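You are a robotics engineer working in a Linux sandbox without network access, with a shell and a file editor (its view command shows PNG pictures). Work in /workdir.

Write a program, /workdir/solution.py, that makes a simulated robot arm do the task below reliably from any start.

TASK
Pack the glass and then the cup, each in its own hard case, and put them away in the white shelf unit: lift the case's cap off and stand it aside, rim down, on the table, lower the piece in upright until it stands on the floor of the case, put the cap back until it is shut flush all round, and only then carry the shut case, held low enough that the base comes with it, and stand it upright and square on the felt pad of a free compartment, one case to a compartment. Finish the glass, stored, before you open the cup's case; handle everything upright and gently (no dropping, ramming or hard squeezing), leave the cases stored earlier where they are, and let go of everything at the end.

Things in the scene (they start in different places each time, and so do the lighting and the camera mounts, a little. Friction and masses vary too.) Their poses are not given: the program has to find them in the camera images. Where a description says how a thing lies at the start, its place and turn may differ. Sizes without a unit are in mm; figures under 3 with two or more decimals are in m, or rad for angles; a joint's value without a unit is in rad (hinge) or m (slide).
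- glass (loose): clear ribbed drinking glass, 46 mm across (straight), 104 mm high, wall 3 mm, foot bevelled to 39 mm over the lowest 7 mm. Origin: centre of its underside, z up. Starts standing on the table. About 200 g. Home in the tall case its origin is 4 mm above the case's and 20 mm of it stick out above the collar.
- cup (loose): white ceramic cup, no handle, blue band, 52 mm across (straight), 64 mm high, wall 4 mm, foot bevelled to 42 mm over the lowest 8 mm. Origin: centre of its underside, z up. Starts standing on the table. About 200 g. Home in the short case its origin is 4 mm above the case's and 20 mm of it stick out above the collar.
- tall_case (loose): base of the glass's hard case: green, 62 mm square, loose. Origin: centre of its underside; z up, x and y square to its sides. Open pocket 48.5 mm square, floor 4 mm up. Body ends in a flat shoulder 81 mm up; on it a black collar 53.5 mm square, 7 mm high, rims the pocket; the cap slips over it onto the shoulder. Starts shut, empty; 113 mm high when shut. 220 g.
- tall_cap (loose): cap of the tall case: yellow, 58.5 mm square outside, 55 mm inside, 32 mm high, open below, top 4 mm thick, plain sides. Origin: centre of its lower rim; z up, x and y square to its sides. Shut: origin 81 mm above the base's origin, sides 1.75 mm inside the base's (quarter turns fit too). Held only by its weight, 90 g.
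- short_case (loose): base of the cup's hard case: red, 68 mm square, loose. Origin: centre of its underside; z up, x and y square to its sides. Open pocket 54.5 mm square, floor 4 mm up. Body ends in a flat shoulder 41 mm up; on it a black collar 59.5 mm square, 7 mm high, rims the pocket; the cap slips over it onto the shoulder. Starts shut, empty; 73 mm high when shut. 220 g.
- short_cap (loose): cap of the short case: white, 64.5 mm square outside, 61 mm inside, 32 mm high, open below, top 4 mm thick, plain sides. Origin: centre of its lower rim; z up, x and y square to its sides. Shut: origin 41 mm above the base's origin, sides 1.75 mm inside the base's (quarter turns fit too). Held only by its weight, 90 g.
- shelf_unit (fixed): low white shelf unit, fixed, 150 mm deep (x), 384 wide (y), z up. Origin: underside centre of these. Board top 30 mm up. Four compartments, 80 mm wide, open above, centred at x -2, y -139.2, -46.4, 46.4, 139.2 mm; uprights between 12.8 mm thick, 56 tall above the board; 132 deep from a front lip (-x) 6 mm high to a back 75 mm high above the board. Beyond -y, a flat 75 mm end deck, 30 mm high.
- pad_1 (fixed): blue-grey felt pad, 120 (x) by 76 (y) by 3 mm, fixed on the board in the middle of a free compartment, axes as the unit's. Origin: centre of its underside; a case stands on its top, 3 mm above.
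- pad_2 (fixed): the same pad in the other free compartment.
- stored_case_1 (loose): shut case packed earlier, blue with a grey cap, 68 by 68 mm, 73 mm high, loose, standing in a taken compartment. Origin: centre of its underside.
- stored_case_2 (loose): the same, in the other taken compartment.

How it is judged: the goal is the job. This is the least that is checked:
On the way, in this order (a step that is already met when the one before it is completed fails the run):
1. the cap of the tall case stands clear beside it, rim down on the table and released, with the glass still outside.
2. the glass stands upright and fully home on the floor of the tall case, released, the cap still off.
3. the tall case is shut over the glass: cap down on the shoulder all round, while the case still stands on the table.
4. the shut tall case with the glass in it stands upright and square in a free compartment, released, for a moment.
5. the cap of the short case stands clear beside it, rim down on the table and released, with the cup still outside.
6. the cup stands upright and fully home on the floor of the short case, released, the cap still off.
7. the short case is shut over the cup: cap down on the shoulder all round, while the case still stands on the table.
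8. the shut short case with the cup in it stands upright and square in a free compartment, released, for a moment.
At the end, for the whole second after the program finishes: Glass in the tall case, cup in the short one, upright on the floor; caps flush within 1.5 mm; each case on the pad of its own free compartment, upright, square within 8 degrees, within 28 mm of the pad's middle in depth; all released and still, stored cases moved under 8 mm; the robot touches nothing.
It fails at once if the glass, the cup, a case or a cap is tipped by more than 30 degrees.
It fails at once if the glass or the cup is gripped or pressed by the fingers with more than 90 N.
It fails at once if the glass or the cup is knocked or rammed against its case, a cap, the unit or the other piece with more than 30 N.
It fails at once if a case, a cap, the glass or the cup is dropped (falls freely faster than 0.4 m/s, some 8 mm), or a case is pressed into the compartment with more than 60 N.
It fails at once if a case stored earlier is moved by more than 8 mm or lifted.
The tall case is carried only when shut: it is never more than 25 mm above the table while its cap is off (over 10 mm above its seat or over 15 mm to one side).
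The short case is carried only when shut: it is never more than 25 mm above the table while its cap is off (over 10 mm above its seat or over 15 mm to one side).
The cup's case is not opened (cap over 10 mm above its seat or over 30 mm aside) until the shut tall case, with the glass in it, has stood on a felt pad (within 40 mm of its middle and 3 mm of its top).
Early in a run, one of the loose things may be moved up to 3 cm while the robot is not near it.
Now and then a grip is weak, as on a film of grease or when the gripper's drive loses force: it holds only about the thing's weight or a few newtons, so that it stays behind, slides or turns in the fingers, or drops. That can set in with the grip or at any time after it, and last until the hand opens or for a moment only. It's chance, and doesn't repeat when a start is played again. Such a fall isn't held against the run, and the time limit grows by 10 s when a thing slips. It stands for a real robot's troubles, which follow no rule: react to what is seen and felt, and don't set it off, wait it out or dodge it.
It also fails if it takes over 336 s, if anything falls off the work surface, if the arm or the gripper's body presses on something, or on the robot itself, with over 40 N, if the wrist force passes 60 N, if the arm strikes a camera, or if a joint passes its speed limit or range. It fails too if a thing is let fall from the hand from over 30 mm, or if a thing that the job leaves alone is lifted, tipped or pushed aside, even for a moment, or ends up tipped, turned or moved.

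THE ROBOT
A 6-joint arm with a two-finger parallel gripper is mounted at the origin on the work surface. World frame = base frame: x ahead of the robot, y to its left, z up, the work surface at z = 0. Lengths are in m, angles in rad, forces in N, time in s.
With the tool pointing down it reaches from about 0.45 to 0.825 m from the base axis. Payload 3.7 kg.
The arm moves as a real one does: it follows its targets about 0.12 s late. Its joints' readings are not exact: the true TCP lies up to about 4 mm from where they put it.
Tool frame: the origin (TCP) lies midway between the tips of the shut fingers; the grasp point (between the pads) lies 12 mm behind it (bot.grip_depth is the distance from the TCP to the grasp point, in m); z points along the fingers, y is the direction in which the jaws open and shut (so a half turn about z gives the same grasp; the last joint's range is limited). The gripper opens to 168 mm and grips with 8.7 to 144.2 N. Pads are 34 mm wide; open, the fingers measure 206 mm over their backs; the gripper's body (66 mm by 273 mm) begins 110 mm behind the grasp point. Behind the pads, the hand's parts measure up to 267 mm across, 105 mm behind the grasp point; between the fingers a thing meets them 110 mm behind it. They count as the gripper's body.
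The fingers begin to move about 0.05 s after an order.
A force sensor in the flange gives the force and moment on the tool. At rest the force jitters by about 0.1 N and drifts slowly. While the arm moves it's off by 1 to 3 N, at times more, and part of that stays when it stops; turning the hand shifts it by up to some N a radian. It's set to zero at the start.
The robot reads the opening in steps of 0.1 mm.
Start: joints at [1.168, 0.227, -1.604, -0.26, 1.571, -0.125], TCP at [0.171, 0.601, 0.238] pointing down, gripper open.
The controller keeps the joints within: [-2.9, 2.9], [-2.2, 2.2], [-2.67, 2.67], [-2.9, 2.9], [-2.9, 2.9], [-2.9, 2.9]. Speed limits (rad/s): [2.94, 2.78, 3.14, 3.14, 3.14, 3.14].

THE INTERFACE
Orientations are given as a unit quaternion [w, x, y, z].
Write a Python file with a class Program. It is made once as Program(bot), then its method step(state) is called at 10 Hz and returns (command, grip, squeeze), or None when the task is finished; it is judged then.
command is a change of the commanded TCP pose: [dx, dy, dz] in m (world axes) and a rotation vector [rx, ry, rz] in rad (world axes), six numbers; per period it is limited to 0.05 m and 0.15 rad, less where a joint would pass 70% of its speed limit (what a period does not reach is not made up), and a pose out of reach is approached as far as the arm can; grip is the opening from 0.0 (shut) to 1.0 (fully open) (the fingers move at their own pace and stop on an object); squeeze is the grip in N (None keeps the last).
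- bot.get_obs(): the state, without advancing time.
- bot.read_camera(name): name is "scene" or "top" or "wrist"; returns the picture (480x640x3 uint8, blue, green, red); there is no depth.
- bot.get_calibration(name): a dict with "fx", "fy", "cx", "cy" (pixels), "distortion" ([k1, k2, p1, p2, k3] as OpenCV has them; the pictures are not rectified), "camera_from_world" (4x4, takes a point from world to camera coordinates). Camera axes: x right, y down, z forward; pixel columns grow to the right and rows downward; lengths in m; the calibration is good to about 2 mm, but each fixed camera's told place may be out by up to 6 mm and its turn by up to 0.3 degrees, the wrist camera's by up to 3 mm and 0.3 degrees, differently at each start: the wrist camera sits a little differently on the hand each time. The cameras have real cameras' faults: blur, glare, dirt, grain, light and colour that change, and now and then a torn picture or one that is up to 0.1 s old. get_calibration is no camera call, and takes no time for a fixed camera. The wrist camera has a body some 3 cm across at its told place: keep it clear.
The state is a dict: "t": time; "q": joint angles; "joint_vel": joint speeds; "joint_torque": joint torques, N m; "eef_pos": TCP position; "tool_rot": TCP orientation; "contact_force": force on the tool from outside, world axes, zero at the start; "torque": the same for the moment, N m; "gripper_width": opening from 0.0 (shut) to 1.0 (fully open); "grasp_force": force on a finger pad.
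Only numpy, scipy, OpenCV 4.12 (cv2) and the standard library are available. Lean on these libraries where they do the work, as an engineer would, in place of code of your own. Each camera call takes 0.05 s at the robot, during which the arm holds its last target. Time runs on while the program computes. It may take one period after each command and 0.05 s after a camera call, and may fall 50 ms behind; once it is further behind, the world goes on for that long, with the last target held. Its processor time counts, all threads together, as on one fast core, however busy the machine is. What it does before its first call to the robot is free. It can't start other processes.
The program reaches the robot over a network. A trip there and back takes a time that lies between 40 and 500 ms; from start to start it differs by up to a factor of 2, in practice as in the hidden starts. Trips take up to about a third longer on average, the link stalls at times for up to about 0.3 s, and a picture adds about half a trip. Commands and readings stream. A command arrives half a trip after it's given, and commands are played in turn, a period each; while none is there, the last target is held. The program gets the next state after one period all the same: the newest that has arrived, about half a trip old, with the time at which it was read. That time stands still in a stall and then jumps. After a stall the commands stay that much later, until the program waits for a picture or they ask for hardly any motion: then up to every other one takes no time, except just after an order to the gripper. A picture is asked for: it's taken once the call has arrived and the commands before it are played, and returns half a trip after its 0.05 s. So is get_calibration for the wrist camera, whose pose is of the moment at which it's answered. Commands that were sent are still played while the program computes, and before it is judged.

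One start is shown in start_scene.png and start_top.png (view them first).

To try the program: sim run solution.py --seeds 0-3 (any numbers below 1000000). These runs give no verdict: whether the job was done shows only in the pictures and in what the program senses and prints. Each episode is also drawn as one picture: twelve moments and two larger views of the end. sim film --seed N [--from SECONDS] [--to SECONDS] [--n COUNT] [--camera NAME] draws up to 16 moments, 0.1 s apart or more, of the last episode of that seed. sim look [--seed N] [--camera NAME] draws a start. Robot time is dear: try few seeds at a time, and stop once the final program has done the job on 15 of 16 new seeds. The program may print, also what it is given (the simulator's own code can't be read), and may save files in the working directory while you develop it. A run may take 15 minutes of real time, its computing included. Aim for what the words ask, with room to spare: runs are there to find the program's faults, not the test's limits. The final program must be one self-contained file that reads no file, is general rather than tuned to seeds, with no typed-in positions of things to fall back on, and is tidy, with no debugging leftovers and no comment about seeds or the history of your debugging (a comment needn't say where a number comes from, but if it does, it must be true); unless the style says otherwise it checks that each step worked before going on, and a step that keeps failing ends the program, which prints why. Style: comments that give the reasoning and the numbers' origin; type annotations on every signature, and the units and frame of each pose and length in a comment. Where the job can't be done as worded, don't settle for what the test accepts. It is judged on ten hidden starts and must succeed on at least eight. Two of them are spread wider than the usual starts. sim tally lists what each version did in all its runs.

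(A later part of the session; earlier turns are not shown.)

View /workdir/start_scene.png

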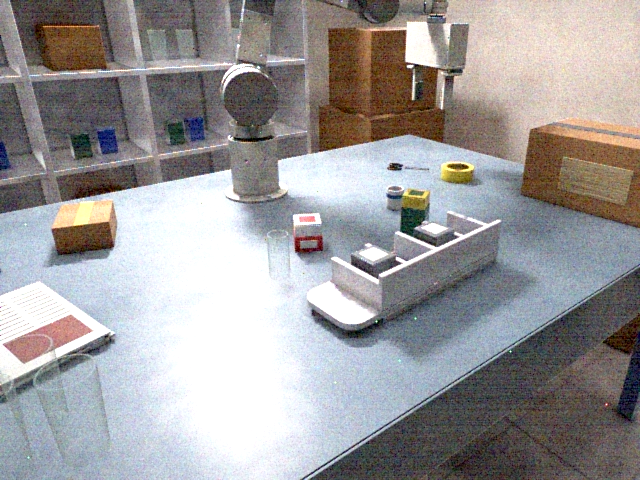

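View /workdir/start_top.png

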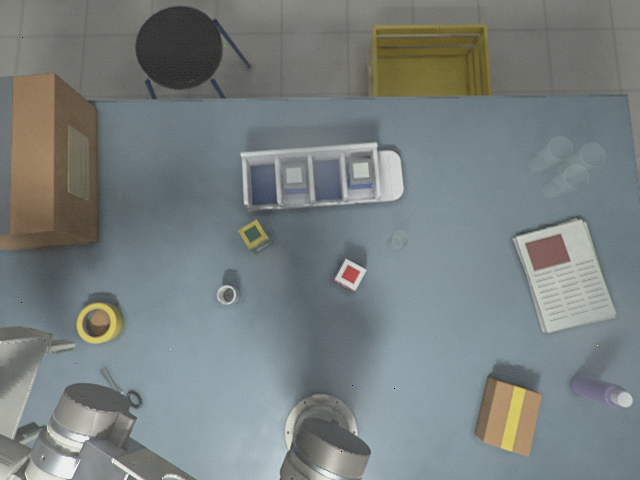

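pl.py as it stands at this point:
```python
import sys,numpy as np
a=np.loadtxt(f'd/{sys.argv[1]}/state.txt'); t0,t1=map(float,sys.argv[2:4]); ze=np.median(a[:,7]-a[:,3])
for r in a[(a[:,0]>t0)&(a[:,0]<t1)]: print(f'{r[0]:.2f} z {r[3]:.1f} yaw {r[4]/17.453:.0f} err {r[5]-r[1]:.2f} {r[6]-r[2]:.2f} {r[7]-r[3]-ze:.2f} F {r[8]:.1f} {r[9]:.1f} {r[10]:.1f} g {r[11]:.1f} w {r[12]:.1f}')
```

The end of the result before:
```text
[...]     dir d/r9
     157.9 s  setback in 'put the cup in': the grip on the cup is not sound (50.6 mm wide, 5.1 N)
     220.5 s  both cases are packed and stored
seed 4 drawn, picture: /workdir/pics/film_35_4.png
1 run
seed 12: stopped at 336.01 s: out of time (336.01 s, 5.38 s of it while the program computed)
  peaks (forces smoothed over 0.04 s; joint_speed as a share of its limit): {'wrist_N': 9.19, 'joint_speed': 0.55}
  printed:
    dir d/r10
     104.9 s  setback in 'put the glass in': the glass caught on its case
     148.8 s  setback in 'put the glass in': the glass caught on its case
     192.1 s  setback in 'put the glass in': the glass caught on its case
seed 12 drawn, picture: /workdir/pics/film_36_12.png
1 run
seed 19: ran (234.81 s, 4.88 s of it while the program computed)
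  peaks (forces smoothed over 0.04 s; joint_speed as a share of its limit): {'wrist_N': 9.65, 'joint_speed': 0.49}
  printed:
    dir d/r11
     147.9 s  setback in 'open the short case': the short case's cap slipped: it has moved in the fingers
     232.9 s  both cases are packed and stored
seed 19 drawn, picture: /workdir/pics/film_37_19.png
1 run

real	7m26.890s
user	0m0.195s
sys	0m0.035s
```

```bash
cd /workdir; grep -v -e best_yaw -e find_cap d/r10/log.txt | awk '$1>25 && $1<240'; python3 pl.py r10 73 80
```

```text
  27.0 fit_label #7 glass (423.28,429.77,-23.39) 1.00
  28.9 fit_label #8 glass (422.73,430.83,-23.53) 1.00
  28.9 calibrate 0.16 zerr -2.29 [  90.75    1.79 -217.11]
  28.9 ## done: calibrate the hand
  31.2 find_pad #9  (673.72,166.70,-4.50) 0.68
  33.7 find_pad #10  (651.58,-109.63,-4.50) 0.69
  33.7 ## done: measure the shelf unit
  36.1 find_piece #11 glass (565.66,255.13,0.00) 0.80
  37.7 find_piece #12 glass (565.68,255.15,0.00) 0.88
  37.7 ## done: find the glass
  39.7 fit_label #13 glass (422.13,430.92,-23.19) 1.00
  41.6 fit_label #14 glass (422.33,430.98,-23.43) 1.00
  41.6 rawz tall case's cap -0.44
  41.6 measure tall case's cap (422.13,430.92,-23.19) z 81.0
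  44.0 fit_label #15 glass (422.48,430.73,-23.17) 1.00
  44.0 sight_load tall case's cap (0.30,-0.11,0.02) w 70.5 f 0.0
  46.0 fit_label #16 glass (422.51,430.83,-23.28) 1.00
  46.0 sight_load tall case's cap (0.30,-0.02,-0.10) w 58.6 f 9.0
  46.5 route [422.13 430.92] [(110, [[320, 470]])]
  47.5 fit_label #17 glass (422.47,430.70,-23.28) 1.00
  47.5 sight_load tall case's cap (0.39,0.01,-0.09) w 58.6 f 9.0
  47.5 slide 0.19
  52.9 feel_down 3.39 above lowest
  52.9 lower 0.39
  56.4 find_base #18 glass (421.70,430.65,-23.19) 0.74
  56.4 fit_shoulder #18 glass (421.78,430.85,-23.28) 0.91
  58.3 fit_label #19 glass (320.10,470.26,-23.36) 1.00
  58.3 measure tall case's cap (320.10,470.26,-23.36) z 0.0
  58.3 ## done: open the tall case
  60.7 find_piece #20 glass (565.54,255.13,0.00) 0.87
  60.7 measure glass (565.54,255.13,0.00) z 0.0
  63.2 find_piece #21 glass (566.21,254.82,-20.70) 1.11
  63.2 sight_load glass (0.77,-0.33,0.00) w 58.0 f 0.0
  65.1 find_piece #22 glass (566.21,254.64,-20.72) 0.92
  65.1 sight_load glass (0.76,-0.24,0.00) w 45.2 f 9.0
  65.7 route [565.54 255.13] [(108, [[560, 270]]), (22, [[490, 360]]), (110, [[421, 431]])]
  66.1 find_piece #23 glass (566.23,254.47,-20.72) 1.01
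  66.1 sight_load glass (0.79,-0.42,0.00) w 45.2 f 9.0
  66.1 slide 0.07
  69.9 find_piece #24 glass (490.91,359.18,-19.97) 1.08
  69.9 sight_load glass (0.81,-0.27,0.00) w 45.2 f 9.0
  69.9 slide 0.12
  76.3 feel_down 3.51 above lowest
  76.3 find_piece #25 glass (422.44,431.07,-19.39) 0.66
  76.3 sight_load glass (1.02,-0.27,0.00) w 45.2 f 9.0
  76.3 slide 0.59
  79.2 feel_down 2.76 above lowest
  79.2 find_piece #26 glass (423.60,430.51,-19.40) 0.74
  79.2 sight_load glass (1.12,-0.19,0.00) w 45.2 f 9.0
  79.2 slide 0.81
  81.8 feel_down 2.84 above lowest
  81.8 find_piece #27 glass (421.56,431.12,-19.39) 0.60
  81.8 sight_load glass (1.09,-0.28,0.00) w 45.1 f 9.0
  81.8 slide 0.75
  84.4 feel_down 3.31 above lowest
  84.4 find_piece #28 glass (422.90,431.98,-19.39) 0.82
  84.4 sight_load glass (1.07,-0.26,0.00) w 45.2 f 9.0
  84.4 slide 0.69
  86.9 feel_down 2.46 above lowest
  86.9 find_piece #29 glass (422.30,430.05,-19.39) 0.83
  86.9 sight_load glass (1.18,-0.23,0.00) w 45.1 f 9.0
  86.9 slide 0.94
  89.3 feel_down 3.36 above lowest
  89.3 find_piece #30 glass (423.68,431.69,-19.39) 0.71
  89.3 sight_load glass (1.04,-0.30,0.00) w 45.1 f 9.0
  89.3 slide 0.63
  91.9 feel_down 2.52 above lowest
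  91.9 find_piece #31 glass (421.33,430.32,-19.39) 0.85
  91.9 sight_load glass (1.22,-0.23,0.00) w 45.1 f 9.0
  91.9 slide 1.03
  94.5 feel_down 1.91 above lowest
  94.5 find_piece #32 glass (423.25,429.81,-19.40) 0.76
  94.5 sight_load glass (1.27,-0.17,0.00) w 45.1 f 9.0
  94.5 slide 1.13
  96.8 feel_down 3.42 above lowest
  96.8 find_piece #33 glass (422.13,432.35,-19.38) 0.90
  96.8 sight_load glass (1.17,-0.24,0.00) w 45.1 f 9.0
  96.8 slide 0.92
  98.5 route [420.59 432.48] [(110, [[480, 560]])]
 103.1 feel_down 3.7 above lowest
 103.1 lower 0.70
 104.9 ## setback in 'put the glass in': the glass caught on its case
 106.7 find_base #34 glass (417.24,432.23,-23.28) 0.78
 106.7 fit_shoulder #34 glass (417.05,432.68,-22.12) 0.91
 108.8 find_piece #35 glass (473.24,564.66,-19.39) 0.80
 108.8 measure glass (473.24,564.66,-19.39) z 0.0
 111.6 find_piece #36 glass (473.81,564.42,-24.96) 1.18
 111.6 sight_load glass (0.62,-0.03,0.00) w 58.0 f 0.0
 113.5 find_piece #37 glass (473.85,564.28,-24.96) 0.96
 113.5 sight_load glass (0.71,-0.11,0.00) w 45.7 f 9.0
 114.1 route [473.24 564.66] [(110, [[416, 433]])]
 114.5 find_piece #38 glass (473.83,564.21,-24.96) 1.06
 114.5 sight_load glass (0.74,-0.20,0.00) w 45.7 f 9.0
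 114.5 slide 0.08
 120.7 feel_down 4.05 above lowest
 120.7 find_piece #39 glass (417.52,432.78,-23.95) 0.83
 120.7 sight_load glass (0.88,-0.19,0.00) w 45.7 f 9.0
 120.7 slide 0.38
 123.2 feel_down 3.76 above lowest
 123.2 find_piece #40 glass (418.51,432.40,-23.95) 0.83
 123.2 sight_load glass (0.96,-0.18,0.00) w 45.7 f 9.0
 123.2 slide 0.55
 125.7 feel_down 3.82 above lowest
 125.7 find_piece #41 glass (416.79,433.11,-23.94) 0.82
 125.7 sight_load glass (0.94,-0.21,0.00) w 45.7 f 9.0
 125.7 slide 0.53
 128.3 feel_down 3.62 above lowest
 128.3 find_piece #42 glass (418.15,433.56,-23.96) 0.84
 128.3 sight_load glass (1.03,-0.16,0.00) w 45.7 f 9.0
 128.3 slide 0.72
 130.8 feel_down 3.51 above lowest
 130.8 find_piece #43 glass (417.52,431.84,-23.95) 0.85
 130.8 sight_load glass (1.05,-0.16,0.00) w 45.7 f 9.0
 130.8 slide 0.76
 133.3 feel_down 3.28 above lowest
 133.3 find_piece #44 glass (418.99,433.19,-23.94) 0.83
 133.3 sight_load glass (1.12,-0.19,0.00) w 45.7 f 9.0
 133.3 slide 0.92
 135.6 feel_down 3.79 above lowest
 135.6 find_piece #45 glass (416.34,432.28,-23.94) 0.90
 135.6 sight_load glass (1.00,-0.16,0.00) w 45.7 f 9.0
 135.6 slide 0.64
 138.4 feel_down 3.09 above lowest
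 138.4 find_piece #46 glass (418.41,431.38,-23.95) 0.64
 138.4 sight_load glass (1.01,-0.12,0.00) w 45.7 f 9.0
 138.4 slide 0.67
 140.9 feel_down 3.46 above lowest
 140.9 find_piece #47 glass (417.32,433.70,-23.94) 0.84
 140.9 sight_load glass (1.16,-0.19,0.00) w 45.7 f 9.0
 140.9 slide 0.99
 142.5 route [415.99 434.26] [(110, [[480, 560]])]
 147.1 feel_down 3.76 above lowest
 147.1 lower 0.76
 148.8 ## setback in 'put the glass in': the glass caught on its case
 150.3 find_base #48 glass (416.46,433.47,-22.12) 0.72
 150.3 fit_shoulder #48 glass (416.23,433.78,-21.28) 0.81
 152.4 find_piece #49 glass (475.48,563.49,-23.95) 0.92
 152.4 measure glass (475.48,563.49,-23.95) z 0.0
 155.1 find_piece #50 glass (476.09,563.22,-25.15) 1.10
 155.1 sight_load glass (0.67,-0.06,0.00) w 58.0 f 0.0
 157.0 find_piece #51 glass (476.11,563.03,-25.16) 0.94
 157.0 sight_load glass (0.75,-0.17,0.00) w 45.8 f 9.0
 157.7 route [475.48 563.49] [(110, [[415, 434]])]
 158.1 find_piece #52 glass (476.13,562.99,-25.15) 1.08
 158.1 sight_load glass (0.81,-0.20,0.00) w 45.8 f 9.0
 158.1 slide 0.13
 164.2 feel_down 4.06 above lowest
 164.2 find_piece #53 glass (416.82,434.02,-23.82) 0.78
 164.2 sight_load glass (1.01,-0.09,0.00) w 45.8 f 9.0
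 164.2 slide 0.57
 166.6 feel_down 3.72 above lowest
 166.6 find_piece #54 glass (417.81,433.59,-23.81) 0.84
 166.6 sight_load glass (1.04,-0.12,0.00) w 45.8 f 9.0
 166.6 slide 0.62
 169.2 feel_down 3.86 above lowest
 169.2 find_piece #55 glass (415.99,434.31,-23.82) 0.77
 169.2 sight_load glass (0.98,-0.21,0.00) w 45.8 f 9.0
 169.2 slide 0.51
 172.0 feel_down 3.69 above lowest
 172.0 find_piece #56 glass (417.34,434.70,-23.83) 0.70
 172.0 sight_load glass (1.00,-0.12,0.00) w 45.8 f 9.0
 172.0 slide 0.55
 174.4 feel_down 3.53 above lowest
 174.4 find_piece #57 glass (416.56,433.12,-23.83) 0.70
 174.4 sight_load glass (1.02,-0.15,0.00) w 45.8 f 9.0
 174.4 slide 0.58
 177.0 feel_down 3.32 above lowest
 177.0 find_piece #58 glass (418.31,434.28,-23.81) 0.87
 177.0 sight_load glass (1.16,-0.14,0.00) w 45.7 f 9.0
 177.0 slide 0.90
 179.3 feel_down 3.85 above lowest
 179.3 find_piece #59 glass (415.44,433.60,-23.81) 0.61
 179.3 sight_load glass (0.89,-0.07,0.00) w 45.7 f 9.0
 179.3 slide 0.30
 181.9 feel_down 3.39 above lowest
 181.9 find_piece #60 glass (417.52,432.57,-23.83) 0.87
 181.9 sight_load glass (1.10,-0.15,0.00) w 45.7 f 9.0
 181.9 slide 0.76
 184.4 feel_down 3.71 above lowest
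 184.4 find_piece #61 glass (416.43,435.17,-23.82) 0.79
 184.4 sight_load glass (1.06,-0.08,0.00) w 45.7 f 9.0
 184.4 slide 0.67
 186.1 route [415.15 435.43] [(110, [[370, 300]])]
 190.4 feel_down 4.38 above lowest
 190.4 lower 1.38
 192.1 ## setback in 'put the glass in': the glass caught on its case
 193.5 find_base #62 glass (416.56,433.93,-21.28) 0.76
 193.5 fit_shoulder #62 glass (416.60,434.32,-20.66) 0.94
 195.6 find_piece #63 glass (366.69,302.44,-23.82) 0.88
 195.6 measure glass (366.69,302.44,-23.82) z 0.0
 198.2 find_piece #64 glass (367.09,302.07,-15.47) 1.24
 198.2 sight_load glass (0.55,-0.37,0.00) w 58.0 f 0.0
 200.2 find_piece #65 glass (367.17,301.95,-15.48) 1.02
 200.2 sight_load glass (0.51,-0.42,0.00) w 44.8 f 9.0
 200.8 route [366.69 302.44] [(110, [[416, 434]])]
 201.2 find_piece #66 glass (367.27,301.93,-15.48) 1.07
 201.2 sight_load glass (0.52,-0.42,0.00) w 44.8 f 9.0
 201.2 slide 0.03
 207.4 feel_down 3.12 above lowest
 207.4 find_piece #67 glass (417.13,434.82,-13.80) 0.82
 207.4 sight_load glass (0.65,-0.12,0.00) w 44.8 f 9.0
 207.4 slide 0.32
 210.0 feel_down 2.73 above lowest
 210.0 find_piece #68 glass (418.30,434.70,-13.81) 0.84
 210.0 sight_load glass (0.81,-0.06,0.00) w 44.8 f 9.0
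 210.0 slide 0.66
 212.6 feel_down 2.77 above lowest
 212.6 find_piece #69 glass (416.42,435.10,-13.80) 0.80
 212.6 sight_load glass (0.80,-0.03,0.00) w 44.8 f 9.0
 212.6 slide 0.65
 215.1 feel_down 2.46 above lowest
 215.1 find_piece #70 glass (417.73,435.70,-13.81) 0.78
 215.1 sight_load glass (0.81,-0.05,0.00) w 44.8 f 9.0
 215.1 slide 0.66
 217.6 feel_down 2.05 above lowest
 217.6 find_piece #71 glass (417.25,433.98,-13.81) 0.78
 217.6 sight_load glass (0.88,-0.05,0.00) w 44.8 f 9.0
 217.6 slide 0.83
 220.2 feel_down 1.68 above lowest
 220.2 find_piece #72 glass (418.56,435.43,-13.80) 0.64
 220.2 sight_load glass (0.84,-0.01,0.00) w 44.8 f 9.0
 220.2 slide 0.74
 222.7 feel_down 1.28 above lowest
 222.7 find_piece #73 glass (416.41,434.21,-13.81) 0.70
 222.7 sight_load glass (0.97,-0.07,0.00) w 44.8 f 9.0
 222.7 slide 1.02
 225.1 feel_down None above lowest
 228.6 feel_down 4.65 above lowest
 228.6 lower 1.65
 231.8 find_base #74 glass (409.74,435.91,-28.66) 0.71
 231.8 fit_shoulder #74 glass (409.88,436.17,-27.24) 0.97
 231.8 find_piece #74 glass (409.17,436.15,-13.81) 1.22
 233.8 find_piece #75 glass (409.34,436.13,-13.81) 1.05
 233.8 rawz glass -0.55
 233.8 measure glass (409.17,436.15,-13.81) z 4.0
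 233.8 ## done: put the glass in
 233.8 measure tall case's cap (320.10,470.26,-23.36) z 0.0
 236.5 fit_label #76 glass (320.75,470.07,-23.15) 1.00
 236.5 sight_load tall case's cap (0.16,-0.36,0.25) w 70.5 f 0.0
 238.4 fit_label #77 glass (320.73,470.25,-23.26) 1.00
 238.4 sight_load tall case's cap (0.52,0.02,0.10) w 58.6 f 9.0
 239.0 route [320.1  470.26] [(130, [[409, 436]])]
 239.4 fit_label #78 glass (320.40,469.95,-23.24) 1.00
 239.4 sight_load tall case's cap (0.49,0.02,0.12) w 58.6 f 9.0
 239.4 slide -0.07
73.09 z 178.9 yaw -19 err 0.50 -0.25 11.90 F 0.9 2.8 -2.2 g 9.0 w 45.2
73.19 z 178.5 yaw -19 err 0.31 -0.42 7.39 F 0.2 2.8 -2.0 g 9.0 w 45.2
73.29 z 178.5 yaw -19 err 0.01 -0.47 3.08 F 0.6 2.6 -3.4 g 9.0 w 45.2
73.39 z 178.5 yaw -19 err -0.16 -0.34 0.53 F 0.2 2.6 -3.1 g 9.0 w 45.2
73.49 z 178.5 yaw -19 err -0.09 -0.16 -0.26 F 0.5 2.3 -2.2 g 9.0 w 45.2
73.59 z 178.5 yaw -19 err 0.06 -0.01 -0.16 F 0.3 2.2 -1.7 g 9.0 w 45.2
73.69 z 178.5 yaw -19 err 0.07 0.04 -0.13 F 0.0 2.1 -1.8 g 9.0 w 45.2
73.78 z 178.5 yaw -19 err 0.07 0.03 -0.15 F 0.3 2.2 -1.7 g 9.0 w 45.2
73.89 z 178.5 yaw -19 err 0.01 -0.01 -0.22 F 0.5 2.2 -1.9 g 9.0 w 45.2
73.99 z 178.0 yaw -19 err -0.01 -0.01 0.25 F 0.4 2.1 -1.6 g 9.0 w 45.2
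74.09 z 177.5 yaw -19 err -0.01 -0.01 0.75 F 0.5 2.3 -1.8 g 9.0 w 45.2
74.19 z 177.0 yaw -19 err 0.05 0.02 1.24 F 0.4 1.9 -1.6 g 9.0 w 45.2
74.29 z 176.5 yaw -19 err 0.07 0.03 1.39 F 0.6 2.2 -1.3 g 9.0 w 45.2
74.39 z 176.0 yaw -19 err 0.00 0.00 1.23 F 0.6 2.7 -1.3 g 9.0 w 45.2
74.48 z 175.5 yaw -19 err -0.03 -0.03 1.12 F 0.6 2.6 -1.3 g 9.0 w 45.2
74.59 z 175.0 yaw -19 err -0.03 -0.04 1.02 F 0.9 2.6 -1.5 g 9.0 w 45.2
74.69 z 174.5 yaw -19 err -0.06 0.00 1.01 F 0.8 2.9 -1.6 g 9.0 w 45.2
74.78 z 174.0 yaw -19 err -0.03 0.00 1.09 F 0.5 3.0 -1.6 g 9.0 w 45.2
74.88 z 173.5 yaw -19 err -0.03 -0.01 1.07 F 0.4 2.5 -1.6 g 9.0 w 45.2
74.99 z 173.0 yaw -19 err -0.03 0.02 1.06 F 0.7 2.5 -1.7 g 9.0 w 45.2
75.09 z 172.5 yaw -19 err -0.02 0.01 1.04 F 0.6 2.4 -1.5 g 9.0 w 45.2
75.19 z 172.0 yaw -19 err -0.05 0.01 1.03 F 0.3 2.1 -1.5 g 9.0 w 45.2
75.29 z 171.5 yaw -19 err -0.03 0.00 1.04 F 0.8 2.5 -1.8 g 9.0 w 45.2
75.39 z 171.0 yaw -19 err -0.04 0.01 1.04 F 0.8 2.6 -1.6 g 9.0 w 45.2
75.49 z 170.5 yaw -19 err -0.05 0.01 1.03 F 0.7 2.7 -1.7 g 9.0 w 45.2
75.58 z 170.0 yaw -19 err -0.05 0.01 1.08 F 0.6 2.4 -2.1 g 9.0 w 45.2
75.69 z 169.5 yaw -19 err -0.05 0.01 1.04 F 0.2 2.8 -2.0 g 9.0 w 45.2
75.79 z 169.0 yaw -19 err -0.02 0.01 1.07 F 0.7 2.7 -2.0 g 9.0 w 45.2
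75.89 z 168.5 yaw -19 err -0.04 0.01 1.05 F 0.3 3.0 -2.6 g 9.0 w 45.2
75.99 z 168.0 yaw -19 err -0.05 0.00 1.04 F 0.2 3.0 -2.5 g 9.0 w 45.2
76.09 z 167.5 yaw -19 err -0.02 0.04 1.09 F 0.5 2.7 -1.6 g 9.0 w 45.2
76.19 z 167.0 yaw -19 err 0.15 0.14 1.31 F 0.5 2.0 0.4 g 9.0 w 45.2
76.29 z 167.8 yaw -19 err 0.35 0.30 0.39 F 0.7 1.8 3.0 g 9.0 w 45.2
76.63 z 167.9 yaw -19 err 0.17 0.15 -0.44 F 1.4 2.4 3.5 g 9.0 w 45.2
76.73 z 168.4 yaw -19 err -0.01 0.02 -1.16 F 1.8 2.8 2.8 g 9.0 w 45.2
76.83 z 169.4 yaw -19 err -0.29 -0.17 -2.32 F 1.8 2.7 2.5 g 9.0 w 45.2
76.93 z 170.3 yaw -19 err -0.71 -0.54 -3.34 F 1.3 2.7 1.5 g 9.0 w 45.2
77.03 z 170.9 yaw -19 err -0.67 -0.49 -2.77 F 1.4 2.4 -0.7 g 9.0 w 45.2
77.13 z 171.0 yaw -19 err -0.66 -0.52 -1.95 F 1.0 2.6 -2.1 g 9.0 w 45.2
77.23 z 171.0 yaw -19 err -0.84 -0.16 -1.03 F 1.1 2.5 -2.4 g 9.0 w 45.2
77.33 z 171.0 yaw -19 err -1.07 0.16 -0.59 F 0.9 2.7 -2.1 g 9.0 w 45.2
77.42 z 171.0 yaw -19 err -0.85 0.34 -0.27 F 1.4 2.7 -2.0 g 9.0 w 45.2
77.53 z 171.0 yaw -19 err -0.58 0.48 0.06 F 1.4 2.7 -2.3 g 9.0 w 45.2
77.63 z 171.0 yaw -19 err -0.36 0.38 0.15 F 1.5 2.6 -2.2 g 9.0 w 45.2
77.73 z 171.0 yaw -19 err -0.21 0.24 0.15 F 1.3 2.7 -2.0 g 9.0 w 45.2
77.83 z 171.0 yaw -19 err -0.13 0.15 0.08 F 1.2 2.4 -2.2 g 9.0 w 45.2
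77.93 z 171.0 yaw -19 err -0.09 0.07 -0.10 F 1.2 2.7 -2.0 g 9.0 w 45.2
78.03 z 171.0 yaw -19 err -0.09 0.01 -0.21 F 1.3 2.7 -2.2 g 9.0 w 45.2
78.13 z 171.0 yaw -19 err -0.08 0.00 -0.24 F 1.3 2.7 -2.1 g 9.0 w 45.2
78.22 z 171.0 yaw -19 err -0.08 0.00 -0.26 F 1.4 2.9 -2.3 g 9.0 w 45.2
78.33 z 170.5 yaw -19 err -0.07 0.00 0.24 F 1.0 2.6 -2.0 g 9.0 w 45.2
78.43 z 170.0 yaw -19 err -0.08 -0.04 0.64 F 1.2 2.9 -2.2 g 9.0 w 45.2
78.53 z 169.5 yaw -19 err 0.02 0.05 0.93 F 0.8 2.5 -2.0 g 9.0 w 45.2
78.63 z 169.0 yaw -19 err 0.37 0.34 1.32 F 0.5 2.6 -2.2 g 9.0 w 45.2
78.73 z 168.5 yaw -19 err 0.27 0.24 1.13 F 0.3 2.4 -2.6 g 9.0 w 45.2
78.83 z 168.0 yaw -19 err 0.10 0.11 0.87 F 0.5 2.3 -2.4 g 9.0 w 45.2
78.93 z 167.5 yaw -19 err 0.03 0.08 0.79 F 0.3 2.4 -2.4 g 9.0 w 45.2
79.03 z 167.0 yaw -19 err 0.02 0.05 0.75 F 0.7 2.4 -2.1 g 9.0 w 45.2
79.13 z 166.5 yaw -19 err 0.32 0.05 1.05 F 0.8 1.6 0.9 g 9.0 w 45.2
79.22 z 167.1 yaw -19 err 0.56 0.06 0.25 F 1.3 1.1 3.0 g 9.0 w 45.2
79.50 z 167.3 yaw -19 err 0.57 -0.01 -0.16 F 1.4 1.3 4.2 g 9.0 w 45.2
79.60 z 167.8 yaw -19 err 0.41 -0.11 -0.85 F 1.4 2.3 4.0 g 9.0 w 45.2
79.70 z 168.7 yaw -19 err 0.05 -0.24 -1.99 F 1.6 3.0 3.2 g 9.0 w 45.2
79.79 z 169.6 yaw -19 err -0.53 -0.50 -3.17 F 1.5 3.1 1.1 g 9.0 w 45.2
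79.90 z 170.1 yaw -19 err -0.64 -0.57 -2.80 F 2.0 3.0 -0.2 g 9.0 w 45.2
```

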